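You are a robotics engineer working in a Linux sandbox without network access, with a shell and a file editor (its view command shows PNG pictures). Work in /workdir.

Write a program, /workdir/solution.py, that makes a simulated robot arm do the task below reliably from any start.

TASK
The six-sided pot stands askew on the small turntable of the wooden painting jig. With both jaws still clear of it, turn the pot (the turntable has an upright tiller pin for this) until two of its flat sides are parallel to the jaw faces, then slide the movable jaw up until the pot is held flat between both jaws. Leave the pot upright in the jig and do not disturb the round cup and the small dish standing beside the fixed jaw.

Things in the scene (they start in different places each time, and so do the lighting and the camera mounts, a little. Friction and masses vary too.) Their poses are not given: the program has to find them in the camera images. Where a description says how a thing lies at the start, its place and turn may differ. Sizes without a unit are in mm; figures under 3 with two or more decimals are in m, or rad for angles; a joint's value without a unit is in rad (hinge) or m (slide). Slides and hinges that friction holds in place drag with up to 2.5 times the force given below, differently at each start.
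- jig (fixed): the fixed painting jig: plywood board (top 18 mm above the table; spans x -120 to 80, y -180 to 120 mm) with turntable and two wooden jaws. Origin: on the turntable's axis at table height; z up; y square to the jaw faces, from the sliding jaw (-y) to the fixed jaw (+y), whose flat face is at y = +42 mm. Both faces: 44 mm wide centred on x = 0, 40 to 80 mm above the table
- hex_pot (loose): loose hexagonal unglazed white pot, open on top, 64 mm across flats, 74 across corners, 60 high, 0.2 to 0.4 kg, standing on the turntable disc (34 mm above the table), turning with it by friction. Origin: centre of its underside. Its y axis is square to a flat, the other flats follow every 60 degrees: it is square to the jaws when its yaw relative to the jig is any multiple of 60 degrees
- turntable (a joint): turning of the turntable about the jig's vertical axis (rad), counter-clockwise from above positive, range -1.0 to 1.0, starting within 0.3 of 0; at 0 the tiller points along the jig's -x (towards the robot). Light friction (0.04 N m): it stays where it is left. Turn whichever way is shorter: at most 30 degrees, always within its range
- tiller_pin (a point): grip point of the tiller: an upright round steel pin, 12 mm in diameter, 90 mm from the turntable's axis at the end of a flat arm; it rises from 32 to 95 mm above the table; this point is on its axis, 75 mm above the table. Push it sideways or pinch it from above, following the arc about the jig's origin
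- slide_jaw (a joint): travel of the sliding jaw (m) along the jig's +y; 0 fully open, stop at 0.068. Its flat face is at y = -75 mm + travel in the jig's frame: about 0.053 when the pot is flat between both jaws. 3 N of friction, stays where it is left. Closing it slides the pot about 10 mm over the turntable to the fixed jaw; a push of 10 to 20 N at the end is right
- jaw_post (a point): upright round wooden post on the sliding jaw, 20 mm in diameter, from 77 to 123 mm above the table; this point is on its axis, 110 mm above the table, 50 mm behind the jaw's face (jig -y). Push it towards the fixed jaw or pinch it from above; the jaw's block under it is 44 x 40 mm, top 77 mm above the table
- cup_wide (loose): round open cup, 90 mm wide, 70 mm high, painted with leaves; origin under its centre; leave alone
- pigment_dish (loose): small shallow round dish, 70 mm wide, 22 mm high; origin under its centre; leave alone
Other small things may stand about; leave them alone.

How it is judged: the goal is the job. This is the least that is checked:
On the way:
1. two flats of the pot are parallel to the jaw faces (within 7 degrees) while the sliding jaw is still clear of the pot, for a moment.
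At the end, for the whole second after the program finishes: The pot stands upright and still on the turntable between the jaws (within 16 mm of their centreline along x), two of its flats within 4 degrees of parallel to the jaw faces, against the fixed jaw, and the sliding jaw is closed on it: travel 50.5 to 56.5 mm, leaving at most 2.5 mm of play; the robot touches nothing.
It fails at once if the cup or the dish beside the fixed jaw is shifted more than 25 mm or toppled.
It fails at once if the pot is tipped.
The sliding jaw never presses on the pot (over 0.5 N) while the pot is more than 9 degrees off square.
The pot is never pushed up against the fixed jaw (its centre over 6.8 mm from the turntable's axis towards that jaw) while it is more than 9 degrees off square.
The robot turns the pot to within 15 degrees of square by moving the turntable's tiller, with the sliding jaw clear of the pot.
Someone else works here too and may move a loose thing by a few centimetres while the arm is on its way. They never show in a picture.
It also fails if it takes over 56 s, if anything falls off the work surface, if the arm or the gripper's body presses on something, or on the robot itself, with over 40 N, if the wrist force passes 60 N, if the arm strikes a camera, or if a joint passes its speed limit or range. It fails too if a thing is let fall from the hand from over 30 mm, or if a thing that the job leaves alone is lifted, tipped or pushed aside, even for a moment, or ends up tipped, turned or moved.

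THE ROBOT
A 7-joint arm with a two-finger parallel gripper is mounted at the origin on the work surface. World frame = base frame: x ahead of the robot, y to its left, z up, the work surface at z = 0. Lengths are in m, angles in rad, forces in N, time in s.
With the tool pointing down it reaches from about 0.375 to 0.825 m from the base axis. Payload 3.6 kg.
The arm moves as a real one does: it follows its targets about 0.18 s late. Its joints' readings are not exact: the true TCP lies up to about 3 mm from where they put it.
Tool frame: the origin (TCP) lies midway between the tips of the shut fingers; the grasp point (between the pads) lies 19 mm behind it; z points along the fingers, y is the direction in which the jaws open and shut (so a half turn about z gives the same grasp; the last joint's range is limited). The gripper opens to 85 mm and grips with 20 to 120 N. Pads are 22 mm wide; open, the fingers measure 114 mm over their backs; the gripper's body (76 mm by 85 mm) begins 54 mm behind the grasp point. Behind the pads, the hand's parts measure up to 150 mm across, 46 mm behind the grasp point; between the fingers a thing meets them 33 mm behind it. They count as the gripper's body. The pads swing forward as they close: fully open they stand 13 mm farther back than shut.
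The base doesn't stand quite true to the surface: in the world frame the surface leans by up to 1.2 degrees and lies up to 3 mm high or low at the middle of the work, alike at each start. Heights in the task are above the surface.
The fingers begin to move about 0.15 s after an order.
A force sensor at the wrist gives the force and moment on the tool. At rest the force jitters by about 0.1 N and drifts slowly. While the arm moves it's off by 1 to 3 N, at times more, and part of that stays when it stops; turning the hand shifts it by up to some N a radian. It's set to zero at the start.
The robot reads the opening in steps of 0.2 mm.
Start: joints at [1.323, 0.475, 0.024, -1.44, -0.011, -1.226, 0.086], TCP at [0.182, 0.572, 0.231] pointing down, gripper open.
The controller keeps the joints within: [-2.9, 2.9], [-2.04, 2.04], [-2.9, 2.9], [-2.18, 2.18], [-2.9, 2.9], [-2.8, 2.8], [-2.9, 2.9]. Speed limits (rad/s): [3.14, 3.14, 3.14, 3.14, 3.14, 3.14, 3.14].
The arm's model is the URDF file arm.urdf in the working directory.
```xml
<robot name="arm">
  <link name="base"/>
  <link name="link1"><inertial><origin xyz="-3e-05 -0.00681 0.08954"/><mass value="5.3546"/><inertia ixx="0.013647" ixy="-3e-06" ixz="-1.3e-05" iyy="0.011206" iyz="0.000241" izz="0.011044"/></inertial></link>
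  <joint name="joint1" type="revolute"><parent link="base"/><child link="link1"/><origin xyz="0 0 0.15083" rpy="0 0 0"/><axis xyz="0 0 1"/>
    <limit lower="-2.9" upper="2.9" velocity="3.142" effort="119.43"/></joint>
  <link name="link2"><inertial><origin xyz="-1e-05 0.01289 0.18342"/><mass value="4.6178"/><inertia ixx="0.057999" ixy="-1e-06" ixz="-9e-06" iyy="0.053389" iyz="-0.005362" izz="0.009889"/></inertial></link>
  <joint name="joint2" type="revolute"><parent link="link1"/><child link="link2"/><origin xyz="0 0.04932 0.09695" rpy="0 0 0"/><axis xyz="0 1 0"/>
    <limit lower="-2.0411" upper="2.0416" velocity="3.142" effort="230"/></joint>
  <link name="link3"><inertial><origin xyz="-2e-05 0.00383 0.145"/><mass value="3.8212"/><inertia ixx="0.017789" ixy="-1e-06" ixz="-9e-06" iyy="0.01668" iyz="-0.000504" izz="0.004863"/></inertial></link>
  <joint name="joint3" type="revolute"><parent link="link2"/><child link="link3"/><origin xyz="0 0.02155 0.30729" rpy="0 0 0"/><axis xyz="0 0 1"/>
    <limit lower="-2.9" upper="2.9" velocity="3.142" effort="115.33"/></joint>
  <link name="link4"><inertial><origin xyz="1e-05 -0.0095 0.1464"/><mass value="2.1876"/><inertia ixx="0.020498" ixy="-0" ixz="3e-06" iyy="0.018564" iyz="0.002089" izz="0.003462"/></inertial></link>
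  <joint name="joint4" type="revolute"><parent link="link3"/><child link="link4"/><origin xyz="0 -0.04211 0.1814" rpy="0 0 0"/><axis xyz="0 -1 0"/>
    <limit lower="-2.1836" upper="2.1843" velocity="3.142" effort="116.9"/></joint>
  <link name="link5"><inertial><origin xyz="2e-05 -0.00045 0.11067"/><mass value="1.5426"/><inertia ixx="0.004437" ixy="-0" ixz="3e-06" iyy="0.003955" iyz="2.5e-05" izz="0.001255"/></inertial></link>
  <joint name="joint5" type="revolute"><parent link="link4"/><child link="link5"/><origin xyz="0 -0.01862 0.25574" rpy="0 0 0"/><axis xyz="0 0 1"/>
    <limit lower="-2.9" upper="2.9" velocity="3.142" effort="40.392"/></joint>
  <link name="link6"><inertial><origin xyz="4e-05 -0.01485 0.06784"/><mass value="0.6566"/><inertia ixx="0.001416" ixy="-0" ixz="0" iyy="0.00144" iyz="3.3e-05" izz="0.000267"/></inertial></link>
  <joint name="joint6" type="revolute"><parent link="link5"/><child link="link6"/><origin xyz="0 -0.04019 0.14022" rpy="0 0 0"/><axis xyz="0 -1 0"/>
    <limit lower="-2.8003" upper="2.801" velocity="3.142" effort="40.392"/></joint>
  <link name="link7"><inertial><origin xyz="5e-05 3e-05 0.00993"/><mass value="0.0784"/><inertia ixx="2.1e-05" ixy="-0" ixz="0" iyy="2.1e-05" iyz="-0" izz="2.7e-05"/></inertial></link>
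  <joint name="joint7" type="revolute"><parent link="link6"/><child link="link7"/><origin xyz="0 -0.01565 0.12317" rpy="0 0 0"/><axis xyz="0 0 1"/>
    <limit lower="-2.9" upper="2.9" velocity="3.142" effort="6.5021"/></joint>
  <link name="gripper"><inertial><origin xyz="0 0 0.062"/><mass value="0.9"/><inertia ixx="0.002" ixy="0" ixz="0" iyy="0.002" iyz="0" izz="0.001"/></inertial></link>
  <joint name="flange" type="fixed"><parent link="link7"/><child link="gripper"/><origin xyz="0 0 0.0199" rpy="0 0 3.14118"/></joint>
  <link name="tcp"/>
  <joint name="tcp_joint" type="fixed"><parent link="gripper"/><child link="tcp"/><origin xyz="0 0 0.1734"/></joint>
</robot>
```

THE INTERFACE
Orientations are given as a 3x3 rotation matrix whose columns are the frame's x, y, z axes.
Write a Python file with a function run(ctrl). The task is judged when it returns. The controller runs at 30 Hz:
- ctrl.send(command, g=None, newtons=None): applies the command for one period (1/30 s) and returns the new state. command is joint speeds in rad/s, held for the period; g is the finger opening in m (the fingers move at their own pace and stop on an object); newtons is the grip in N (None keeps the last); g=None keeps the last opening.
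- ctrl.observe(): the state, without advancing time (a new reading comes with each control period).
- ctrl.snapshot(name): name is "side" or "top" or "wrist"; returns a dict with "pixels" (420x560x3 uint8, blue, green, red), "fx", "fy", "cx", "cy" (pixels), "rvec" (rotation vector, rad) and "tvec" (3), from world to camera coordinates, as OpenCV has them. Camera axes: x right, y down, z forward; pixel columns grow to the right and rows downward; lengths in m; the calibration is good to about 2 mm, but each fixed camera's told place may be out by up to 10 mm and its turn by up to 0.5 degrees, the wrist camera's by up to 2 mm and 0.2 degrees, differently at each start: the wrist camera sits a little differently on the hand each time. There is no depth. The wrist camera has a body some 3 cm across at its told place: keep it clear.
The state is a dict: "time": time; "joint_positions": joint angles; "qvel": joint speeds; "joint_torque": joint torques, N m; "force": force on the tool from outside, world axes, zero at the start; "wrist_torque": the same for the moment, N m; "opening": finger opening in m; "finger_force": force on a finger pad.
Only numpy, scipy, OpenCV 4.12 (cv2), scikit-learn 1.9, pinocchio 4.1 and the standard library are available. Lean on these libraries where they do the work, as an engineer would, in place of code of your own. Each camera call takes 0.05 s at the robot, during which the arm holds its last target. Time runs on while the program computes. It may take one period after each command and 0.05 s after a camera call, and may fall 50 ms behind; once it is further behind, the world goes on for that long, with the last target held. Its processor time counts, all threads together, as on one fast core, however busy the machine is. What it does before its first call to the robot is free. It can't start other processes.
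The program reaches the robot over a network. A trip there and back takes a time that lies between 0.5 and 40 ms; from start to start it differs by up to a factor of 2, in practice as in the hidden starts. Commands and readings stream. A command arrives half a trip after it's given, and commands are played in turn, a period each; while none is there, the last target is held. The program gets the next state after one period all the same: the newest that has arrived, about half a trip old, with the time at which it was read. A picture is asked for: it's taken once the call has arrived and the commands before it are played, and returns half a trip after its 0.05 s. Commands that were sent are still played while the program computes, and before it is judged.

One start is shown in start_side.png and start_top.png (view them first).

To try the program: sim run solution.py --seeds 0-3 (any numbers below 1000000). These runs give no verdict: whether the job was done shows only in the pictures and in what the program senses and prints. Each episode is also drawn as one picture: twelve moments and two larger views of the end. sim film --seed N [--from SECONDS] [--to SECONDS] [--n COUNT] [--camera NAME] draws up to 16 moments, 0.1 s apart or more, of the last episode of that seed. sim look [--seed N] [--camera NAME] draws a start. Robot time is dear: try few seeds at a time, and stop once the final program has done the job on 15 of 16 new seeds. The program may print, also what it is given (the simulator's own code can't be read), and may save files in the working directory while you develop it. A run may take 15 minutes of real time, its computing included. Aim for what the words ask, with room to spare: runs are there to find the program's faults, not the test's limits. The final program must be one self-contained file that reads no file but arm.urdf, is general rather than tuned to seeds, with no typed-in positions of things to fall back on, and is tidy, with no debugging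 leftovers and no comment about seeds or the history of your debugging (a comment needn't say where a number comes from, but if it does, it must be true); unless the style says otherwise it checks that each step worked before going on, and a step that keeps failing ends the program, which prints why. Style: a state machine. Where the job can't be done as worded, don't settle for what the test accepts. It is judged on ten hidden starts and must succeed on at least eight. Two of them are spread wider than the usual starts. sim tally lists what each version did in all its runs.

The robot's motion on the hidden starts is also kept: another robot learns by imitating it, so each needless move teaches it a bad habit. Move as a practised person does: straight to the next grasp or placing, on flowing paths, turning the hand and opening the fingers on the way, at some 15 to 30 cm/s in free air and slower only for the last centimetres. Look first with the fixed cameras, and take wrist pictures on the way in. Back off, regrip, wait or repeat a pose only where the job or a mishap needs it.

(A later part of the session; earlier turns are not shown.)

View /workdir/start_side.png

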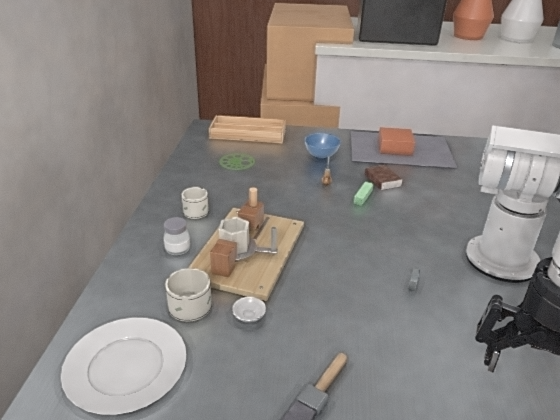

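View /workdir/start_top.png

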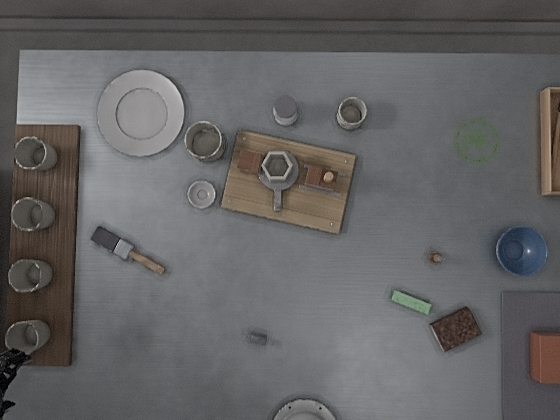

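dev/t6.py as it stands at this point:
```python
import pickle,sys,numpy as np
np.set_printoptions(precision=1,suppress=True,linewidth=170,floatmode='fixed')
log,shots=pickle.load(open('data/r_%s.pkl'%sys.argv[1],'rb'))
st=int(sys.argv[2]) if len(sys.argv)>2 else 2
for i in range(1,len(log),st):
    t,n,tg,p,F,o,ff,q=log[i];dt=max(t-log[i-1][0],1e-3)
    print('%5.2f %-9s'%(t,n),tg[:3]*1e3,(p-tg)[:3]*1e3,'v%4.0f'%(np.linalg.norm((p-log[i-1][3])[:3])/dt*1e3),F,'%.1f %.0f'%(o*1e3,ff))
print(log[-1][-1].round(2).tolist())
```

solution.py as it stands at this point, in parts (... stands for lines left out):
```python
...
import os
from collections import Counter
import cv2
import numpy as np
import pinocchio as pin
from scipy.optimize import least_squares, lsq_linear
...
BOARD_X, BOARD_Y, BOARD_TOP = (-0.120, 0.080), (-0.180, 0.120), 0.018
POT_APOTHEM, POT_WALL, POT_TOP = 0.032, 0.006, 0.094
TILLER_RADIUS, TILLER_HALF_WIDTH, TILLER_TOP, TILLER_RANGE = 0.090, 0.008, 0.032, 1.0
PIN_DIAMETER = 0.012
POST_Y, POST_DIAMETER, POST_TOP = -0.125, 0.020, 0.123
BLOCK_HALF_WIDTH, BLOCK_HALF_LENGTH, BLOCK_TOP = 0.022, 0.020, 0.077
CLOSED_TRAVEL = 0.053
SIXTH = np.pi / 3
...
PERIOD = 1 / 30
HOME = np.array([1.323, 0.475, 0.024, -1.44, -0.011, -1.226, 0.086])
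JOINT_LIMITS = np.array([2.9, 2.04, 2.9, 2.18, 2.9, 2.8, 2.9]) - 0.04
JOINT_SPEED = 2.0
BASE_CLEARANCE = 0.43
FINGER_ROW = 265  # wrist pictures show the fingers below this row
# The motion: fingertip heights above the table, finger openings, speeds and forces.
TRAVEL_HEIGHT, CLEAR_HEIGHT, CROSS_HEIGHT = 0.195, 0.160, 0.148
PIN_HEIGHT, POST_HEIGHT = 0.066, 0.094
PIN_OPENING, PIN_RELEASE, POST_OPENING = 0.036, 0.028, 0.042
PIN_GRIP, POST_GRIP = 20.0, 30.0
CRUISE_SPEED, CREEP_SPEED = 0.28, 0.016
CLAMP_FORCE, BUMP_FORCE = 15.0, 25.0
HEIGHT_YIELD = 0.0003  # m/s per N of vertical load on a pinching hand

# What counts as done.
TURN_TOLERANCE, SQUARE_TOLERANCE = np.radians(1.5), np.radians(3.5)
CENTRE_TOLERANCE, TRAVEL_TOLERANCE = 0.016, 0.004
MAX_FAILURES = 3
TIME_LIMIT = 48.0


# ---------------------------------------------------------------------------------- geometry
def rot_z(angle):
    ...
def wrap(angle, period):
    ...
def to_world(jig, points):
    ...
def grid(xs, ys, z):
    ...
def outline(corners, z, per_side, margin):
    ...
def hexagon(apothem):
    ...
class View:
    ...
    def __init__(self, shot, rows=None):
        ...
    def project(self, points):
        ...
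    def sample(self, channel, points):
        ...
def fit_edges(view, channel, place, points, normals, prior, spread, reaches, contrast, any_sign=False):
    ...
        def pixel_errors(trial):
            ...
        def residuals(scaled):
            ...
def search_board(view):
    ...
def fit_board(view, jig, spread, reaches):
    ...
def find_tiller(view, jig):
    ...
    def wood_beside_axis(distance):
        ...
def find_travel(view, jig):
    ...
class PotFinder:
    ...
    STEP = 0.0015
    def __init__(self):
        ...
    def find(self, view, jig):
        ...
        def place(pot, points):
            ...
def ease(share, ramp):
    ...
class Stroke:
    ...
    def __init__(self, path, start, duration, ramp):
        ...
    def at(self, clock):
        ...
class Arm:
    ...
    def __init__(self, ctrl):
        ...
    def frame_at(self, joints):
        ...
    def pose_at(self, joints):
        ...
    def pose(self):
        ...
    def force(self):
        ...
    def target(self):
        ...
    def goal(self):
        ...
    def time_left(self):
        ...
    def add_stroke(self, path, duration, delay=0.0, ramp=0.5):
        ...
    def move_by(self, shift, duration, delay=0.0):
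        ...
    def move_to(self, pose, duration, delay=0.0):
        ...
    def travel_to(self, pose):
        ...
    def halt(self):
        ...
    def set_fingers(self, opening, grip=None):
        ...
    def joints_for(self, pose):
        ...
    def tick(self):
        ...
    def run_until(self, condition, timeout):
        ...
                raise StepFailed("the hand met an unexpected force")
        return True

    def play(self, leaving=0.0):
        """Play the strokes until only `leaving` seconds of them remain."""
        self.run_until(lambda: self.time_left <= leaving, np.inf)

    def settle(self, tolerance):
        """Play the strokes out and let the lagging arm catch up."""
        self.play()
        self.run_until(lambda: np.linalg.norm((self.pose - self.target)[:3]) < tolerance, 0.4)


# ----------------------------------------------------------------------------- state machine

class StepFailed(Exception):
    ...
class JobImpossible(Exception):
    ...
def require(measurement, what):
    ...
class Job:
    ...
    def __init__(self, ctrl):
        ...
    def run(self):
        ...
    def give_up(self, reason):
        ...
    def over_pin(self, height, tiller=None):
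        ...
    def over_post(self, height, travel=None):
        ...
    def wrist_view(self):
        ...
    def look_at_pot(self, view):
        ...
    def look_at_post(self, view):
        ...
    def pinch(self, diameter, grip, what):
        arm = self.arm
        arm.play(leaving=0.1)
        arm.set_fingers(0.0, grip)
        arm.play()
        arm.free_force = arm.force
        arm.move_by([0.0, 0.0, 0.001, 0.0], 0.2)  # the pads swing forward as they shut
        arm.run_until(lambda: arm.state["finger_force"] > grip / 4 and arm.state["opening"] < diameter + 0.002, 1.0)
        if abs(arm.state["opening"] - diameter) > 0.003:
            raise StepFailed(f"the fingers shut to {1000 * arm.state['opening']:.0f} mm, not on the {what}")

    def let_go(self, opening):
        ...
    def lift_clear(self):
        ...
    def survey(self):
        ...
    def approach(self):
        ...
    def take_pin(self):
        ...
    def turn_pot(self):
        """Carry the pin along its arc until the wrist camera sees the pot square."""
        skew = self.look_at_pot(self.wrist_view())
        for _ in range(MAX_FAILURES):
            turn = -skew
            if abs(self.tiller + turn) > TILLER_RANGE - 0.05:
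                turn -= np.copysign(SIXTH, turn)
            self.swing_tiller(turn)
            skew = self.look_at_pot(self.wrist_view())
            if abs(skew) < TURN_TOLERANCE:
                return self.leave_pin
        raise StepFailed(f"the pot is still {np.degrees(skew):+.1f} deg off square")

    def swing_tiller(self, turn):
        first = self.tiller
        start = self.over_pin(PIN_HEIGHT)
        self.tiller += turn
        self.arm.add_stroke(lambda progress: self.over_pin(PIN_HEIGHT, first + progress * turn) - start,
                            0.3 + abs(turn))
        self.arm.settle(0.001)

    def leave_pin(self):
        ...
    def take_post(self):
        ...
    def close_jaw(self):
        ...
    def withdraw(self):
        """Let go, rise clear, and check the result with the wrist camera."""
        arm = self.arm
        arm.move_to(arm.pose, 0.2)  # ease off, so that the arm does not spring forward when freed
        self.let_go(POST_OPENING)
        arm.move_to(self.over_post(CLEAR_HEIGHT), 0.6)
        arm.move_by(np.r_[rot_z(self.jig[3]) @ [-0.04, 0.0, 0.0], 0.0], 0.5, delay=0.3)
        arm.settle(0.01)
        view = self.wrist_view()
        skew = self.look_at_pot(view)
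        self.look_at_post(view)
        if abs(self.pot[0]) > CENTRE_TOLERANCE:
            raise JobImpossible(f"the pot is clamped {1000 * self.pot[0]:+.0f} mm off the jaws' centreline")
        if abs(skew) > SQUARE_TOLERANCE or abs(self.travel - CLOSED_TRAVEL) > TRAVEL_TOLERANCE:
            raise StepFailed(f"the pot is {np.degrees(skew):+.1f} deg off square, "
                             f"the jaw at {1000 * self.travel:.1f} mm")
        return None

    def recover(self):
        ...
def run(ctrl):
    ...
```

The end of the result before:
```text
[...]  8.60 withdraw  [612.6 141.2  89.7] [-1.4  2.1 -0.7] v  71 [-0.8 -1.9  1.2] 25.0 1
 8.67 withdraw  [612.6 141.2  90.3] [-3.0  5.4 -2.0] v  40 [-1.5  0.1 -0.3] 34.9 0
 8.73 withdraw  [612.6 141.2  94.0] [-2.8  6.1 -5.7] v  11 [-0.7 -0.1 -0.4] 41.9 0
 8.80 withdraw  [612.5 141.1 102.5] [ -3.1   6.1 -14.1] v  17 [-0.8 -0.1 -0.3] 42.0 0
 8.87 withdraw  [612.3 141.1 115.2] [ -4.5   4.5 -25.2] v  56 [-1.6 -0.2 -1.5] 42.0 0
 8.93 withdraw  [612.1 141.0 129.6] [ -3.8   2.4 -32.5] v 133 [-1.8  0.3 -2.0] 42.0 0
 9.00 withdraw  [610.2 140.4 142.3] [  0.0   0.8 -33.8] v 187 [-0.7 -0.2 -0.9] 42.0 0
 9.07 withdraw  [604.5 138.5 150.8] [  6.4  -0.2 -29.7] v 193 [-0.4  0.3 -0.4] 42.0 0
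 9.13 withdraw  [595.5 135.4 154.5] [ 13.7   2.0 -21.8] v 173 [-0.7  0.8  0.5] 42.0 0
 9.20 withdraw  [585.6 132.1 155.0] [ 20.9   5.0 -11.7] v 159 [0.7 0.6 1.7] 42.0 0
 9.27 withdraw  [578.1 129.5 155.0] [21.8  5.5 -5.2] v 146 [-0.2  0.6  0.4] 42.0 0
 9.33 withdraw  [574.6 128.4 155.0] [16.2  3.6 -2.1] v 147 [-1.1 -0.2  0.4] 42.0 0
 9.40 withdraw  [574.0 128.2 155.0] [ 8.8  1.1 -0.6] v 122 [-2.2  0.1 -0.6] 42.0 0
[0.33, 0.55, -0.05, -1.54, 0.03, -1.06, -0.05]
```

```bash
cd /workdir; python dev/t6.py 22744 | grep -E "turn_pot|leave_pin|close|withd"
```

```text
 4.16 turn_pot  [486.9 -19.3  60.6] [ 0.3 -0.4  0.0] v   0 [-0.9 -0.0  3.0] 11.3 25
 4.22 turn_pot  [486.7 -19.9  60.6] [ 0.4  0.2 -0.0] v   0 [-0.5 -0.0  3.3] 11.3 25
 4.29 turn_pot  [486.3 -22.0  60.7] [ 0.8  2.3 -0.1] v   1 [-0.3  0.6  4.9] 11.3 25
 4.36 turn_pot  [485.6 -26.1  60.8] [ 1.5  6.3 -0.3] v   2 [ 0.2 -0.4  7.3] 11.3 26
 4.42 turn_pot  [484.9 -31.9  60.9] [ 2.0 11.4 -0.5] v  16 [-1.2 -0.8 14.0] 11.3 26
 4.49 turn_pot  [484.6 -38.8  61.2] [ 1.7 15.2 -0.9] v  60 [-1.7 -0.3 18.8] 11.3 27
 4.56 turn_pot  [484.9 -45.5  61.6] [ 0.8 16.6 -1.2] v  87 [-0.6 -0.7 17.5] 11.3 27
 4.62 turn_pot  [485.4 -50.9  61.9] [-0.2 15.7 -1.6] v  98 [-1.2 -1.1 17.0] 11.3 27
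 4.69 turn_pot  [485.9 -54.4  62.3] [-0.7 12.8 -1.9] v  98 [-0.6  0.3 18.8] 11.3 27
 4.76 turn_pot  [486.2 -56.1  62.6] [-0.5  8.0 -2.3] v  96 [ 3.0  1.6 16.8] 11.3 27
 4.83 turn_pot  [486.3 -56.4  62.9] [-0.0  4.8 -2.5] v  37 [ 4.8  2.3 12.9] 11.3 26
 4.89 turn_pot  [486.3 -56.4  63.2] [ 0.2  3.2 -2.8] v  18 [ 4.7  0.7 11.4] 11.3 26
 4.96 turn_pot  [486.3 -56.4  63.4] [ 0.3  2.7 -2.9] v   6 [4.8 0.4 8.4] 11.3 26
 5.03 turn_pot  [486.3 -56.4  63.6] [ 0.4  2.6 -3.1] v   1 [ 5.6 -0.0  6.7] 11.3 26
 5.09 turn_pot  [486.3 -56.4  63.7] [ 0.4  2.5 -3.2] v   2 [6.1 0.0 5.3] 11.3 26
 5.16 turn_pot  [486.3 -56.4  63.8] [ 0.4  2.4 -3.2] v   2 [ 6.2 -0.0  4.3] 11.3 25
 5.22 turn_pot  [486.3 -56.4  63.9] [ 0.4  2.3 -3.3] v   0 [6.6 0.1 3.4] 11.3 25
 5.29 turn_pot  [486.3 -56.4  63.9] [ 0.4  2.3 -3.4] v   0 [6.9 0.1 3.0] 11.3 25
 5.41 turn_pot  [486.3 -56.6  64.0] [ 0.4  2.5 -3.4] v   0 [7.2 0.1 2.2] 11.3 25
 5.47 turn_pot  [486.5 -57.2  64.0] [ 0.2  3.1 -3.5] v   0 [ 7.4 -0.1  1.9] 11.3 25
 5.54 turn_pot  [486.7 -58.2  64.1] [ 0.0  4.1 -3.5] v   0 [ 6.9 -0.1  1.4] 11.3 25
 5.61 turn_pot  [486.8 -58.8  64.1] [-0.1  4.5 -3.5] v   4 [ 7.2 -0.3  0.1] 11.3 25
 5.67 turn_pot  [486.8 -58.9  64.1] [ 0.0  4.1 -3.5] v   8 [ 7.4 -0.3 -1.1] 11.3 25
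 5.74 turn_pot  [486.8 -58.9  64.1] [ 0.1  3.6 -3.4] v   8 [ 7.8 -0.2 -2.0] 11.3 25
 5.81 turn_pot  [486.8 -58.9  64.0] [ 0.2  3.3 -3.4] v   3 [ 7.9 -0.1 -3.0] 11.3 25
 5.88 turn_pot  [486.8 -58.9  63.9] [ 0.2  3.2 -3.3] v   2 [ 7.9 -0.2 -3.1] 11.3 25
 5.94 turn_pot  [486.8 -58.9  63.9] [ 0.2  3.2 -3.2] v   1 [ 7.8 -0.0 -3.2] 11.3 25
 6.01 turn_pot  [486.8 -58.9  63.8] [ 0.2  3.2 -3.2] v   0 [ 7.9 -0.2 -3.1] 11.3 25
 6.08 turn_pot  [486.8 -58.9  63.8] [ 0.2  3.1 -3.1] v   0 [ 8.1 -0.3 -3.0] 11.3 25
 6.20 leave_pin [486.8 -58.9  63.7] [ 0.2  3.1 -3.1] v   0 [ 8.2 -0.1 -3.2] 11.3 25
 6.27 leave_pin [486.8 -58.9  63.7] [ 0.2  3.1 -3.1] v   0 [ 8.2 -0.2 -3.1] 11.3 25
 6.33 leave_pin [486.8 -58.9  63.7] [-0.3  3.1 -3.1] v  16 [ 1.7 -0.5  0.6] 12.7 0
 6.40 leave_pin [486.8 -58.9  63.8] [-3.0  3.1 -3.2] v  10 [-1.1  0.1 -0.3] 22.2 0
 6.47 leave_pin [486.8 -58.9  65.5] [-1.6  2.6 -4.9] v  25 [ 1.4  0.3 -0.4] 27.9 0
 6.53 leave_pin [486.7 -58.9  71.3] [ -1.8   1.9 -10.1] v  18 [ 0.4 -0.3 -0.4] 28.1 0
 6.60 leave_pin [486.6 -58.9  82.0] [ -2.4   1.2 -18.6] v  46 [-1.0 -0.6 -1.3] 28.1 0
 6.67 leave_pin [486.5 -59.0  96.6] [ -2.1   0.1 -27.5] v 100 [-1.0 -0.5 -1.7] 28.1 0
 8.25 close_jaw [ 542.6 -150.5   88.8] [-0.1 -0.5 -0.1] v   1 [-1.7 -3.7  3.6] 19.1 32
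 8.32 close_jaw [ 543.1 -148.9   88.9] [-0.6 -2.2 -0.3] v   4 [0.9 6.0 6.6] 19.1 32
 8.38 close_jaw [ 543.9 -145.9   89.1] [-1.4 -5.2 -0.4] v   1 [-1.5 -2.5  6.9] 19.1 32
 8.45 close_jaw [ 545.3 -141.2   89.2] [ -2.8 -10.0  -0.5] v   1 [-1.3 -3.5  3.8] 19.1 31
 8.52 close_jaw [ 547.1 -135.0   89.3] [ -4.5 -15.8  -0.5] v  10 [-0.2 -7.2 -5.5] 19.1 31
 8.58 close_jaw [ 549.1 -128.0   89.2] [ -6.0 -21.2  -0.3] v  38 [ 1.0 -9.3 -9.3] 19.1 31
 8.65 close_jaw [ 551.0 -121.3   89.0] [ -6.4 -22.9  -0.2] v  87 [ 2.9 -9.5 -7.1] 19.1 31
 8.72 close_jaw [ 552.6 -115.7   88.9] [ -6.3 -22.5  -0.1] v  93 [ 4.0 -9.7 -5.3] 19.1 31
 8.78 close_jaw [ 553.6 -111.9   88.9] [ -5.6 -20.3  -0.0] v  93 [  5.4 -10.0  -2.3] 19.1 31
 8.85 close_jaw [ 554.3 -109.7   88.9] [ -4.6 -17.1   0.0] v  82 [ 5.2 -9.4 -1.3] 19.1 31
 8.92 close_jaw [ 554.6 -108.5   88.8] [ -3.6 -14.0   0.1] v  62 [ 4.9 -8.9 -1.0] 19.1 32
 8.98 close_jaw [ 554.9 -107.5   88.8] [ -3.0 -12.0   0.1] v  40 [ 4.4 -9.8 -0.1] 19.1 32
 9.05 close_jaw [ 555.2 -106.5   88.8] [ -2.7 -11.1   0.1] v  29 [ 4.1 -9.5  0.4] 19.1 32
 9.12 close_jaw [ 555.5 -105.5   88.9] [ -2.6 -10.6   0.1] v  22 [ 3.8 -9.1  0.9] 19.1 32
 9.18 close_jaw [ 555.8 -104.4   88.9] [ -2.5 -10.5   0.0] v  18 [ 3.7 -9.2  0.6] 19.1 32
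 9.25 close_jaw [ 556.1 -103.4   88.9] [ -2.5 -10.4   0.0] v  17 [ 3.4 -9.0  0.9] 19.1 32
 9.32 close_jaw [ 556.4 -102.4   88.9] [ -2.4 -10.4  -0.0] v  16 [ 2.8 -9.1  1.1] 19.1 32
 9.38 close_jaw [ 556.7 -101.3   89.0] [ -2.4 -10.4  -0.0] v  16 [ 2.9 -9.1  1.1] 19.1 32
 9.45 close_jaw [ 557.0 -100.3   89.0] [ -2.4 -10.4  -0.1] v  16 [ 3.2 -8.9  0.6] 19.1 32
 9.52 close_jaw [557.3 -99.3  89.0] [ -2.4 -10.4  -0.1] v  16 [ 3.1 -9.3  0.5] 19.1 32
 9.58 close_jaw [557.5 -98.3  89.0] [ -2.4 -10.4  -0.1] v  16 [ 3.5 -9.2  0.3] 19.1 32
 9.65 close_jaw [557.8 -97.2  89.0] [ -2.4 -10.5  -0.1] v  16 [ 3.6 -9.3  0.4] 19.1 32
 9.72 close_jaw [558.1 -96.3  89.0] [ -2.6 -11.1  -0.1] v   0 [  2.9 -12.9   0.0] 19.1 32
 9.78 close_jaw [558.2 -95.8  89.1] [ -2.7 -11.6  -0.1] v   0 [  2.3 -14.8  -0.6] 19.1 32
 9.85 close_jaw [558.3 -95.6  89.0] [ -2.8 -11.8  -0.1] v   0 [  2.0 -16.2  -0.9] 19.1 32
 9.92 withdraw  [558.2 -95.9  89.0] [ -2.7 -11.5  -0.1] v   0 [  1.9 -17.2  -1.0] 19.1 32
 9.98 withdraw  [ 556.9 -101.5   89.0] [-1.4 -5.9 -0.0] v   0 [  1.7 -16.7  -0.8] 19.1 32
10.05 withdraw  [ 555.6 -107.1   89.0] [-0.2 -0.2 -0.1] v   7 [ 2.2 -7.8 -1.2] 20.5 2
10.12 withdraw  [ 555.5 -107.5   89.0] [-0.2  4.5 -1.1] v  57 [-0.5 -0.4 -0.9] 29.9 0
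10.18 withdraw  [ 555.5 -107.5   90.8] [-1.2  6.0 -2.9] v  18 [-1.2 -0.7  0.4] 39.8 0
10.25 withdraw  [ 555.4 -107.5   96.8] [-0.5  6.0 -9.0] v  20 [-0.5 -0.4 -0.1] 42.0 0
10.32 withdraw  [ 555.2 -107.5  107.6] [ -1.2   3.9 -19.3] v  40 [-0.4 -0.1 -1.6] 42.0 0
10.38 withdraw  [ 554.9 -107.5  121.4] [ -1.9   1.8 -28.8] v  93 [-1.1  0.3 -1.1] 42.0 0
10.45 withdraw  [ 554.1 -107.3  135.3] [ -1.1  -1.2 -33.3] v 161 [-0.7 -0.0 -0.9] 42.0 0
10.52 withdraw  [ 550.3 -106.3  146.1] [  2.8  -3.6 -32.2] v 181 [ 0.1 -0.1 -0.6] 42.0 0
10.58 withdraw  [ 542.6 -104.1  152.1] [  9.9  -4.9 -26.0] v 182 [ 0.5 -0.3 -0.0] 42.0 0
10.65 withdraw  [ 532.6 -101.2  153.9] [ 17.0  -6.9 -17.0] v 167 [-0.2  0.1 -1.4] 42.0 0
10.72 withdraw  [523.4 -98.6 153.9] [22.2 -8.8 -8.1] v 144 [0.8 0.4 1.0] 42.0 0
10.78 withdraw  [517.8 -97.0 153.9] [19.4 -7.8 -3.8] v 152 [-0.4 -0.4  0.5] 42.0 0
10.85 withdraw  [516.0 -96.5 153.9] [12.0 -4.7 -1.7] v 148 [-0.9 -0.6  0.3] 42.0 0
10.92 withdraw  [515.9 -96.5 153.9] [ 5.6 -1.5 -0.8] v  85 [-1.1 -0.3  0.6] 42.0 0
```

```bash
cd /workdir; cp solution.py dev/v2.py; python - <<'E'
s=open('solution.py').read()
def rep(a,b):
    global s
    assert s.count(a)==1,a
    s=s.replace(a,b)
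rep('arm.set_fingers(0.0, grip)','arm.set_fingers(diameter - 0.001, grip)')
rep('arm.state["finger_force"] > grip / 4','arm.state["finger_force"] > 1.0')
rep('np.radians(1.5), np.radians(3.5)','np.radians(2.0), np.radians(3.5)')
rep('            turn = -skew\n','            turn = -skew - np.copysign(TURN_SLACK, skew)\n')
rep('HEIGHT_YIELD = ','TURN_SLACK = 0.015  # the arm stops short of its target by about this much of a turn\nHEIGHT_YIELD = ')
rep('''    def settle(self, tolerance):
        """Play the strokes out and let the lagging arm catch up."""
        self.play()
        self.run_until(lambda: np.linalg.norm((self.pose - self.target)[:3]) < tolerance, 0.4)''','''    def settle(self, joint_speed):
        """Play the strokes out and let the lagging arm slow down below a joint speed."""
        self.play()
        self.run_until(lambda: np.abs(self.state["qvel"]).max() < joint_speed, 0.4)''')
rep('settle(0.001)','settle(0.04)')
rep('settle(0.01)','settle(0.15)')
open('solution.py','w').write(s)
E
cat solution.py dev/tail.py > dev_run.py; sim run dev_run.py --seeds 2-2; python dev/t6.py 22744 | tail -n +48
```

```text
seed 2: ran (11.37 s, 0.08 s of it while the program computed)
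  peaks (forces smoothed over 0.04 s; joint_speed as a share of its limit): {'wrist_N': 18.48, 'joint_speed': 0.41}
  printed:
     0.00 survey     [ 0.5853 -0.0337  0.0006 -0.2875 -0.      0.    ] til 0.07 trav 0.0076 pot None F [0. 0. 0.]
     2.93 approach   [ 0.5753 -0.0391 -0.0057 -0.2786  0.0028 -0.0095] til 0.055 trav 0.0088 pot [-0.003  -0.0015 -0.4379] F [-0.9  0.2 -0.1]
     4.16 take_pin   [ 0.5753 -0.0391 -0.0057 -0.2786  0.0028 -0.0095] til 0.055 trav 0.0088 pot [-0.003  -0.0015 -0.4379] F [-0.9 -0.9  2.5]
     5.21 turn_pot   [ 0.5753 -0.0391 -0.0057 -0.2786  0.0028 -0.0095] til 0.49 trav 0.0088 pot [-0.0035 -0.001  -0.0226] F [ 6.1 -0.1  3.4]
     5.76 leave_pin  [ 0.5753 -0.0391 -0.0057 -0.2786  0.0028 -0.0095] til 0.49 trav 0.0088 pot [-0.0035 -0.001  -0.0226] F [ 0.  -0.5 -0.8]
     7.28 take_post  [ 0.5753 -0.0391 -0.0057 -0.2786  0.0028 -0.0095] til 0.49 trav 0.0088 pot [-0.0024 -0.0026 -0.0296] F [1.1 7.4 5.2]
     8.95 close_jaw  [ 0.5753 -0.0391 -0.0057 -0.2786  0.0028 -0.0095] til 0.49 trav 0.0543 pot [-0.0024 -0.0026 -0.0296] F [  2.2 -16.5  -1.2]
    10.02 withdraw   [ 0.5753 -0.0391 -0.0057 -0.2786  0.0028 -0.0095] til 0.49 trav 0.0532 pot [-0.0045  0.0119  0.0044] F [-1.3  0.1  0.4]
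    Done: pot +0.3 deg off square and -4.5 mm off the centreline, jaw travel 53.2 mm.
    key 22744
seed 2 drawn, picture: /workdir/pics/film_20_2.png
1 run
 3.39 take_pin  [486.3 -19.5 116.8] [ 5.5  2.0 32.9] v 183 [-0.7 -0.5  0.8] 36.0 0
 3.46 take_pin  [486.5 -19.5 103.0] [ 3.6  0.9 34.2] v 192 [-0.8 -0.0  0.3] 36.0 0
 3.52 take_pin  [486.6 -19.4  89.6] [ 2.5  0.3 34.6] v 199 [-0.2  0.1  0.5] 36.0 0
 3.59 take_pin  [486.7 -19.4  77.9] [ 2.1 -0.0 32.9] v 201 [-0.4 -0.4  0.2] 36.0 0
 3.66 take_pin  [486.8 -19.4  68.9] [ 1.9 -0.3 28.8] v 192 [-0.9 -0.6 -0.5] 36.0 0
 3.73 take_pin  [486.8 -19.3  63.2] [ 1.6 -0.6 22.8] v 170 [-1.1 -0.6  0.0] 36.0 0
 3.79 take_pin  [486.9 -19.3  60.3] [ 1.5 -0.8 16.1] v 134 [-0.9  0.0 -0.4] 36.0 0
 3.86 take_pin  [486.9 -19.3  59.5] [ 1.1 -1.0  9.8] v  98 [-0.5 -0.4  0.2] 36.0 0
 3.92 take_pin  [486.9 -19.3  59.5] [ 0.7 -1.2  5.2] v  60 [-0.4  0.2 -0.0] 36.0 0
 3.99 take_pin  [486.9 -19.3  59.7] [ 0.5 -1.1  2.5] v  32 [-0.3  0.1 -0.4] 34.6 0
 4.06 take_pin  [486.9 -19.3  60.3] [ 0.4 -0.9  0.7] v  15 [-0.1 -0.3 -0.4] 25.3 0
 4.12 take_pin  [486.9 -19.3  60.5] [ 0.3 -0.7  0.0] v   6 [-0.8  0.2  1.4] 15.2 1
 4.24 turn_pot  [486.9 -19.4  60.5] [ 0.3 -0.4  0.0] v   0 [-0.6 -0.2  2.0] 11.5 19
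 4.31 turn_pot  [486.7 -19.9  60.5] [ 0.4  0.2 -0.0] v   0 [-0.7 -0.4  2.7] 11.5 19
 4.38 turn_pot  [486.3 -22.0  60.6] [ 0.8  2.2 -0.1] v   1 [-0.5  0.4  4.6] 11.5 20
 4.44 turn_pot  [485.6 -26.0  60.7] [ 1.5  6.1 -0.2] v   3 [ 0.7 -0.3  6.7] 11.5 20
 4.51 turn_pot  [484.9 -31.8  60.8] [ 2.0 11.2 -0.5] v  16 [-1.1 -0.4 13.9] 11.5 21
 4.58 turn_pot  [484.6 -38.6  61.1] [ 1.7 15.2 -0.8] v  56 [-0.8 -0.3 18.7] 11.5 21
 4.64 turn_pot  [484.9 -45.6  61.5] [ 0.8 16.9 -1.2] v  86 [-0.9 -1.3 18.6] 11.5 21
 4.71 turn_pot  [485.5 -51.4  61.8] [-0.2 16.3 -1.6] v  99 [-0.9 -1.3 17.4] 11.5 21
 4.78 turn_pot  [486.1 -55.4  62.2] [-0.8 13.7 -1.9] v 101 [ 0.3  0.4 17.6] 11.5 21
 4.84 turn_pot  [486.5 -57.5  62.5] [-0.7  9.1 -2.3] v  98 [ 3.5  2.2 16.4] 11.5 21
 4.91 turn_pot  [486.6 -58.1  62.8] [-0.2  5.5 -2.5] v  51 [ 5.2  1.8 11.3] 11.5 21
 4.97 turn_pot  [486.6 -58.2  63.1] [ 0.2  3.6 -2.7] v  23 [4.9 1.2 8.5] 11.5 20
 5.04 turn_pot  [486.6 -58.2  63.2] [ 0.3  3.0 -2.8] v   5 [5.2 0.8 6.0] 11.5 20
 5.11 turn_pot  [486.6 -58.2  63.3] [ 0.3  3.0 -2.9] v   1 [ 6.0 -0.4  4.2] 11.5 20
 5.17 turn_pot  [486.6 -58.2  63.4] [ 0.3  3.0 -2.9] v   1 [6.1 0.1 3.4] 11.5 20
 5.29 leave_pin [486.6 -58.2  63.4] [ 0.3  2.8 -2.9] v   1 [6.5 0.2 2.4] 11.5 20
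 5.36 leave_pin [486.6 -58.2  63.4] [ 0.3  2.8 -2.9] v   1 [6.7 0.1 2.1] 11.5 20
 5.42 leave_pin [486.6 -58.2  63.4] [-0.3  2.8 -3.0] v  17 [ 1.3 -0.1  1.4] 12.9 0
 5.49 leave_pin [486.6 -58.2  63.5] [-3.0  2.8 -3.1] v   8 [-0.7  0.0  0.1] 22.2 0
 5.56 leave_pin [486.6 -58.2  65.2] [-1.6  2.3 -4.9] v  21 [-0.5 -0.2  0.6] 27.9 0
 5.62 leave_pin [486.6 -58.2  71.0] [ -1.9   1.7 -10.0] v  17 [-0.3 -0.1 -0.3] 28.1 0
 5.69 leave_pin [486.5 -58.2  81.8] [ -2.5   0.9 -18.5] v  46 [-0.4  0.1 -1.2] 28.1 0
 5.76 leave_pin [486.3 -58.2  96.4] [ -2.2  -0.1 -27.5] v 101 [ 0.0 -0.5 -0.8] 28.1 0
 5.83 take_post [486.4 -58.6 112.3] [ -1.8  -1.2 -33.9] v 156 [-0.3  0.0 -1.0] 28.1 0
 5.89 take_post [487.6 -61.0 126.1] [ -2.9  -0.1 -35.6] v 192 [-0.2 -2.2 -0.4] 28.1 0
 5.96 take_post [491.0 -66.8 135.7] [ -5.4   6.2 -31.5] v 207 [-1.5  0.3 -0.5] 33.9 0
 6.03 take_post [496.8 -76.5 140.4] [ -9.4  16.3 -23.3] v 190 [-0.9  0.1  0.9] 41.7 0
 6.09 take_post [504.7 -89.7 141.4] [-14.7  25.9 -14.1] v 174 [-1.7 -0.0  0.7] 42.0 0
 6.16 take_post [ 513.9 -104.8  141.5] [-19.2  32.9  -7.0] v 185 [-0.9  1.2 -0.5] 42.0 0
 6.22 take_post [ 523.0 -119.9  141.5] [-21.1  36.6  -1.7] v 226 [-1.0  0.4  0.4] 42.0 0
 6.29 take_post [ 530.9 -133.1  141.6] [-21.1  36.4   0.6] v 238 [-0.4 -0.1  0.0] 42.0 0
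 6.42 take_post [ 536.8 -142.8  141.3] [-12.6  20.2   2.1] v 214 [-0.4 -0.3 -0.4] 42.0 0
 6.48 take_post [ 540.3 -148.6  139.3] [-12.4  14.1   4.4] v 169 [-0.8 -0.8  0.6] 42.0 0
 6.55 take_post [ 541.8 -150.9  134.6] [-8.5 10.2  8.5] v 123 [ 0.8  0.1 -0.2] 42.0 0
 6.62 take_post [ 542.0 -151.2  126.9] [-5.2  4.6 14.4] v 105 [-0.3 -1.1 -0.1] 42.0 0
 6.68 take_post [ 542.1 -151.2  117.2] [-3.8  0.8 19.8] v  90 [-0.8 -0.4 -0.3] 42.0 0
 6.75 take_post [ 542.2 -151.1  107.1] [-2.0 -0.6 23.3] v 109 [-0.1  0.2  0.1] 42.0 0
 6.82 take_post [ 542.3 -151.1   98.2] [ 1.0 -1.3 24.5] v 130 [1.5 0.0 1.2] 42.0 0
 6.88 take_post [ 542.4 -151.1   91.9] [ 1.0 -1.1 21.1] v 147 [ 0.1 -0.3  0.7] 42.0 0
 6.95 take_post [ 542.4 -151.1   88.6] [ 0.5 -1.1 15.4] v 131 [-0.3 -0.1 -0.3] 42.0 0
 7.02 take_post [ 542.4 -151.1   87.7] [ 0.1 -1.0  9.2] v  97 [-0.2 -0.2 -0.4] 42.0 0
 7.08 take_post [ 542.4 -151.1   87.6] [-0.1 -1.0  4.6] v  61 [-0.8  0.1 -0.3] 42.0 0
 7.15 take_post [ 542.4 -151.1   87.8] [-0.2 -1.1  2.0] v  31 [-0.3  0.0  0.1] 40.6 0
 7.22 take_post [ 542.4 -151.1   88.4] [-0.3 -1.1  0.2] v  13 [-0.6  0.0 -0.2] 31.2 0
 7.28 take_post [ 542.4 -151.1   88.6] [-0.0 -0.3 -0.2] v  25 [1.1 7.4 5.2] 21.2 4
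 7.35 close_jaw [ 542.8 -149.9   88.7] [-0.2 -1.0 -0.1] v   1 [-1.9 -3.9  1.0] 19.4 19
 7.42 close_jaw [ 543.4 -147.7   88.8] [-0.9 -3.3 -0.2] v   3 [0.3 3.2 5.0] 19.4 20
 7.48 close_jaw [ 544.5 -143.9   88.9] [-2.0 -7.3 -0.4] v   2 [-1.4 -2.4  5.7] 19.4 20
 7.55 close_jaw [ 546.1 -138.3   89.1] [ -3.6 -12.8  -0.4] v   2 [-1.8 -4.2  0.4] 19.4 20
 7.62 close_jaw [ 548.0 -131.6   89.1] [ -5.3 -18.7  -0.3] v  14 [ 1.1 -8.1 -8.2] 19.4 19
 7.68 close_jaw [ 550.0 -124.6   89.0] [ -6.3 -22.5  -0.2] v  68 [  1.7 -10.1  -7.2] 19.4 20
 7.75 close_jaw [ 551.8 -118.4   88.9] [ -6.4 -23.0  -0.1] v  91 [ 2.9 -9.2 -5.8] 19.4 20
 7.82 close_jaw [ 553.1 -113.7   88.8] [ -6.0 -21.7  -0.0] v  94 [ 4.0 -9.7 -2.4] 19.4 20
 7.88 close_jaw [ 554.0 -110.7   88.8] [ -5.2 -18.9  -0.0] v  89 [  5.2 -10.4  -1.5] 19.4 20
 7.95 close_jaw [ 554.4 -109.1   88.8] [ -4.1 -15.5   0.0] v  73 [ 4.6 -9.3 -0.8] 19.4 20
 8.02 close_jaw [ 554.7 -108.1   88.8] [ -3.3 -12.9   0.0] v  52 [ 4.6 -8.8  0.1] 19.4 20
 8.08 close_jaw [ 555.0 -107.1   88.8] [ -2.9 -11.6   0.0] v  33 [ 3.9 -9.2  0.5] 19.4 20
 8.15 close_jaw [ 555.3 -106.0   88.8] [ -2.7 -10.9  -0.0] v  24 [ 4.0 -9.3  0.7] 19.4 20
 8.22 close_jaw [ 555.6 -105.0   88.8] [ -2.6 -10.6  -0.0] v  19 [ 3.4 -9.2  0.6] 19.4 20
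 8.28 close_jaw [ 555.9 -104.0   88.9] [ -2.5 -10.5  -0.1] v  17 [ 3.1 -9.0  0.8] 19.4 20
 8.35 close_jaw [ 556.2 -103.0   88.9] [ -2.5 -10.5  -0.1] v  16 [ 3.1 -8.9  1.1] 19.4 20
 8.42 close_jaw [ 556.5 -101.9   88.9] [ -2.5 -10.5  -0.1] v  16 [ 3.4 -9.1  0.5] 19.4 20
 8.48 close_jaw [ 556.8 -100.9   88.9] [ -2.5 -10.5  -0.1] v  16 [ 3.7 -9.2  0.3] 19.4 20
 8.55 close_jaw [557.1 -99.9  89.0] [ -2.5 -10.5  -0.1] v  16 [ 3.6 -9.0  0.0] 19.4 20
 8.62 close_jaw [557.3 -98.9  89.0] [ -2.5 -10.5  -0.1] v  16 [ 3.3 -9.3 -0.3] 19.4 20
 8.68 close_jaw [557.6 -97.8  89.0] [ -2.5 -10.5  -0.1] v  16 [ 3.7 -9.0 -0.0] 19.4 20
 8.75 close_jaw [557.9 -96.8  89.0] [ -2.5 -10.7  -0.1] v  12 [  3.3 -11.5  -1.4] 19.4 20
 8.82 close_jaw [558.2 -96.0  89.0] [ -2.7 -11.4  -0.1] v   1 [  2.8 -13.9  -0.7] 19.4 21
 8.88 close_jaw [558.3 -95.7  89.0] [ -2.8 -11.8  -0.1] v   0 [  2.3 -15.5  -1.0] 19.4 21
 8.95 close_jaw [558.3 -95.6  88.9] [ -2.9 -11.9  -0.1] v   0 [  2.2 -16.5  -1.2] 19.4 21
 9.02 withdraw  [557.7 -97.9  88.9] [-2.3 -9.5 -0.1] v   0 [  2.0 -17.1  -1.0] 19.4 22
 9.08 withdraw  [ 556.0 -105.1   88.9] [-0.6 -2.3 -0.0] v   0 [  2.1 -16.6  -1.1] 19.4 22
 9.15 withdraw  [ 555.4 -107.4   88.9] [-0.4  2.7 -0.6] v  76 [-1.0 -4.6  0.3] 25.3 1
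 9.22 withdraw  [ 555.4 -107.4   89.4] [-1.1  5.6 -1.6] v  37 [-0.7  0.1 -0.1] 35.2 0
 9.28 withdraw  [ 555.4 -107.4   93.1] [-0.8  6.6 -5.4] v  18 [-0.5  0.9 -0.5] 41.9 0
 9.35 withdraw  [ 555.2 -107.4  101.6] [ -0.5   4.7 -13.8] v  34 [ 0.1  0.1 -0.1] 42.0 0
 9.42 withdraw  [ 555.0 -107.4  114.2] [ -1.8   2.7 -24.6] v  57 [-1.1  0.2 -1.4] 42.0 0
 9.48 withdraw  [ 554.7 -107.4  128.5] [ -1.8   0.3 -31.8] v 131 [-0.8  0.2 -1.6] 42.0 0
 9.55 withdraw  [ 552.7 -106.9  141.2] [  0.3  -3.0 -33.5] v 180 [-0.2 -2.3 -1.0] 42.0 0
 9.62 withdraw  [ 546.9 -105.3  149.6] [  6.1  -4.0 -29.7] v 185 [-0.4 -0.6 -0.7] 42.0 0
 9.68 withdraw  [ 537.6 -102.7  153.3] [ 13.6  -5.8 -21.8] v 172 [ 0.9 -0.7 -0.1] 42.0 0
 9.75 withdraw  [527.6 -99.9 153.9] [ 20.7  -8.0 -12.0] v 156 [ 4.0 -1.5 -0.7] 42.0 0
 9.82 withdraw  [520.0 -97.7 153.9] [21.5 -8.9 -5.5] v 147 [-0.5 -1.7 -0.4] 42.0 0
 9.88 withdraw  [516.4 -96.6 153.9] [16.0 -6.3 -2.6] v 156 [-0.7 -0.0 -0.3] 42.0 0
 9.95 withdraw  [515.9 -96.5 153.9] [ 8.0 -3.1 -1.2] v 133 [-1.4 -0.3 -0.4] 42.0 0
10.02 withdraw  [515.9 -96.5 153.9] [ 4.0 -0.2 -0.5] v  66 [-1.3  0.1  0.4] 42.0 0
[-0.03, 0.44, -0.09, -1.73, 0.05, -0.98, 0.14]
```

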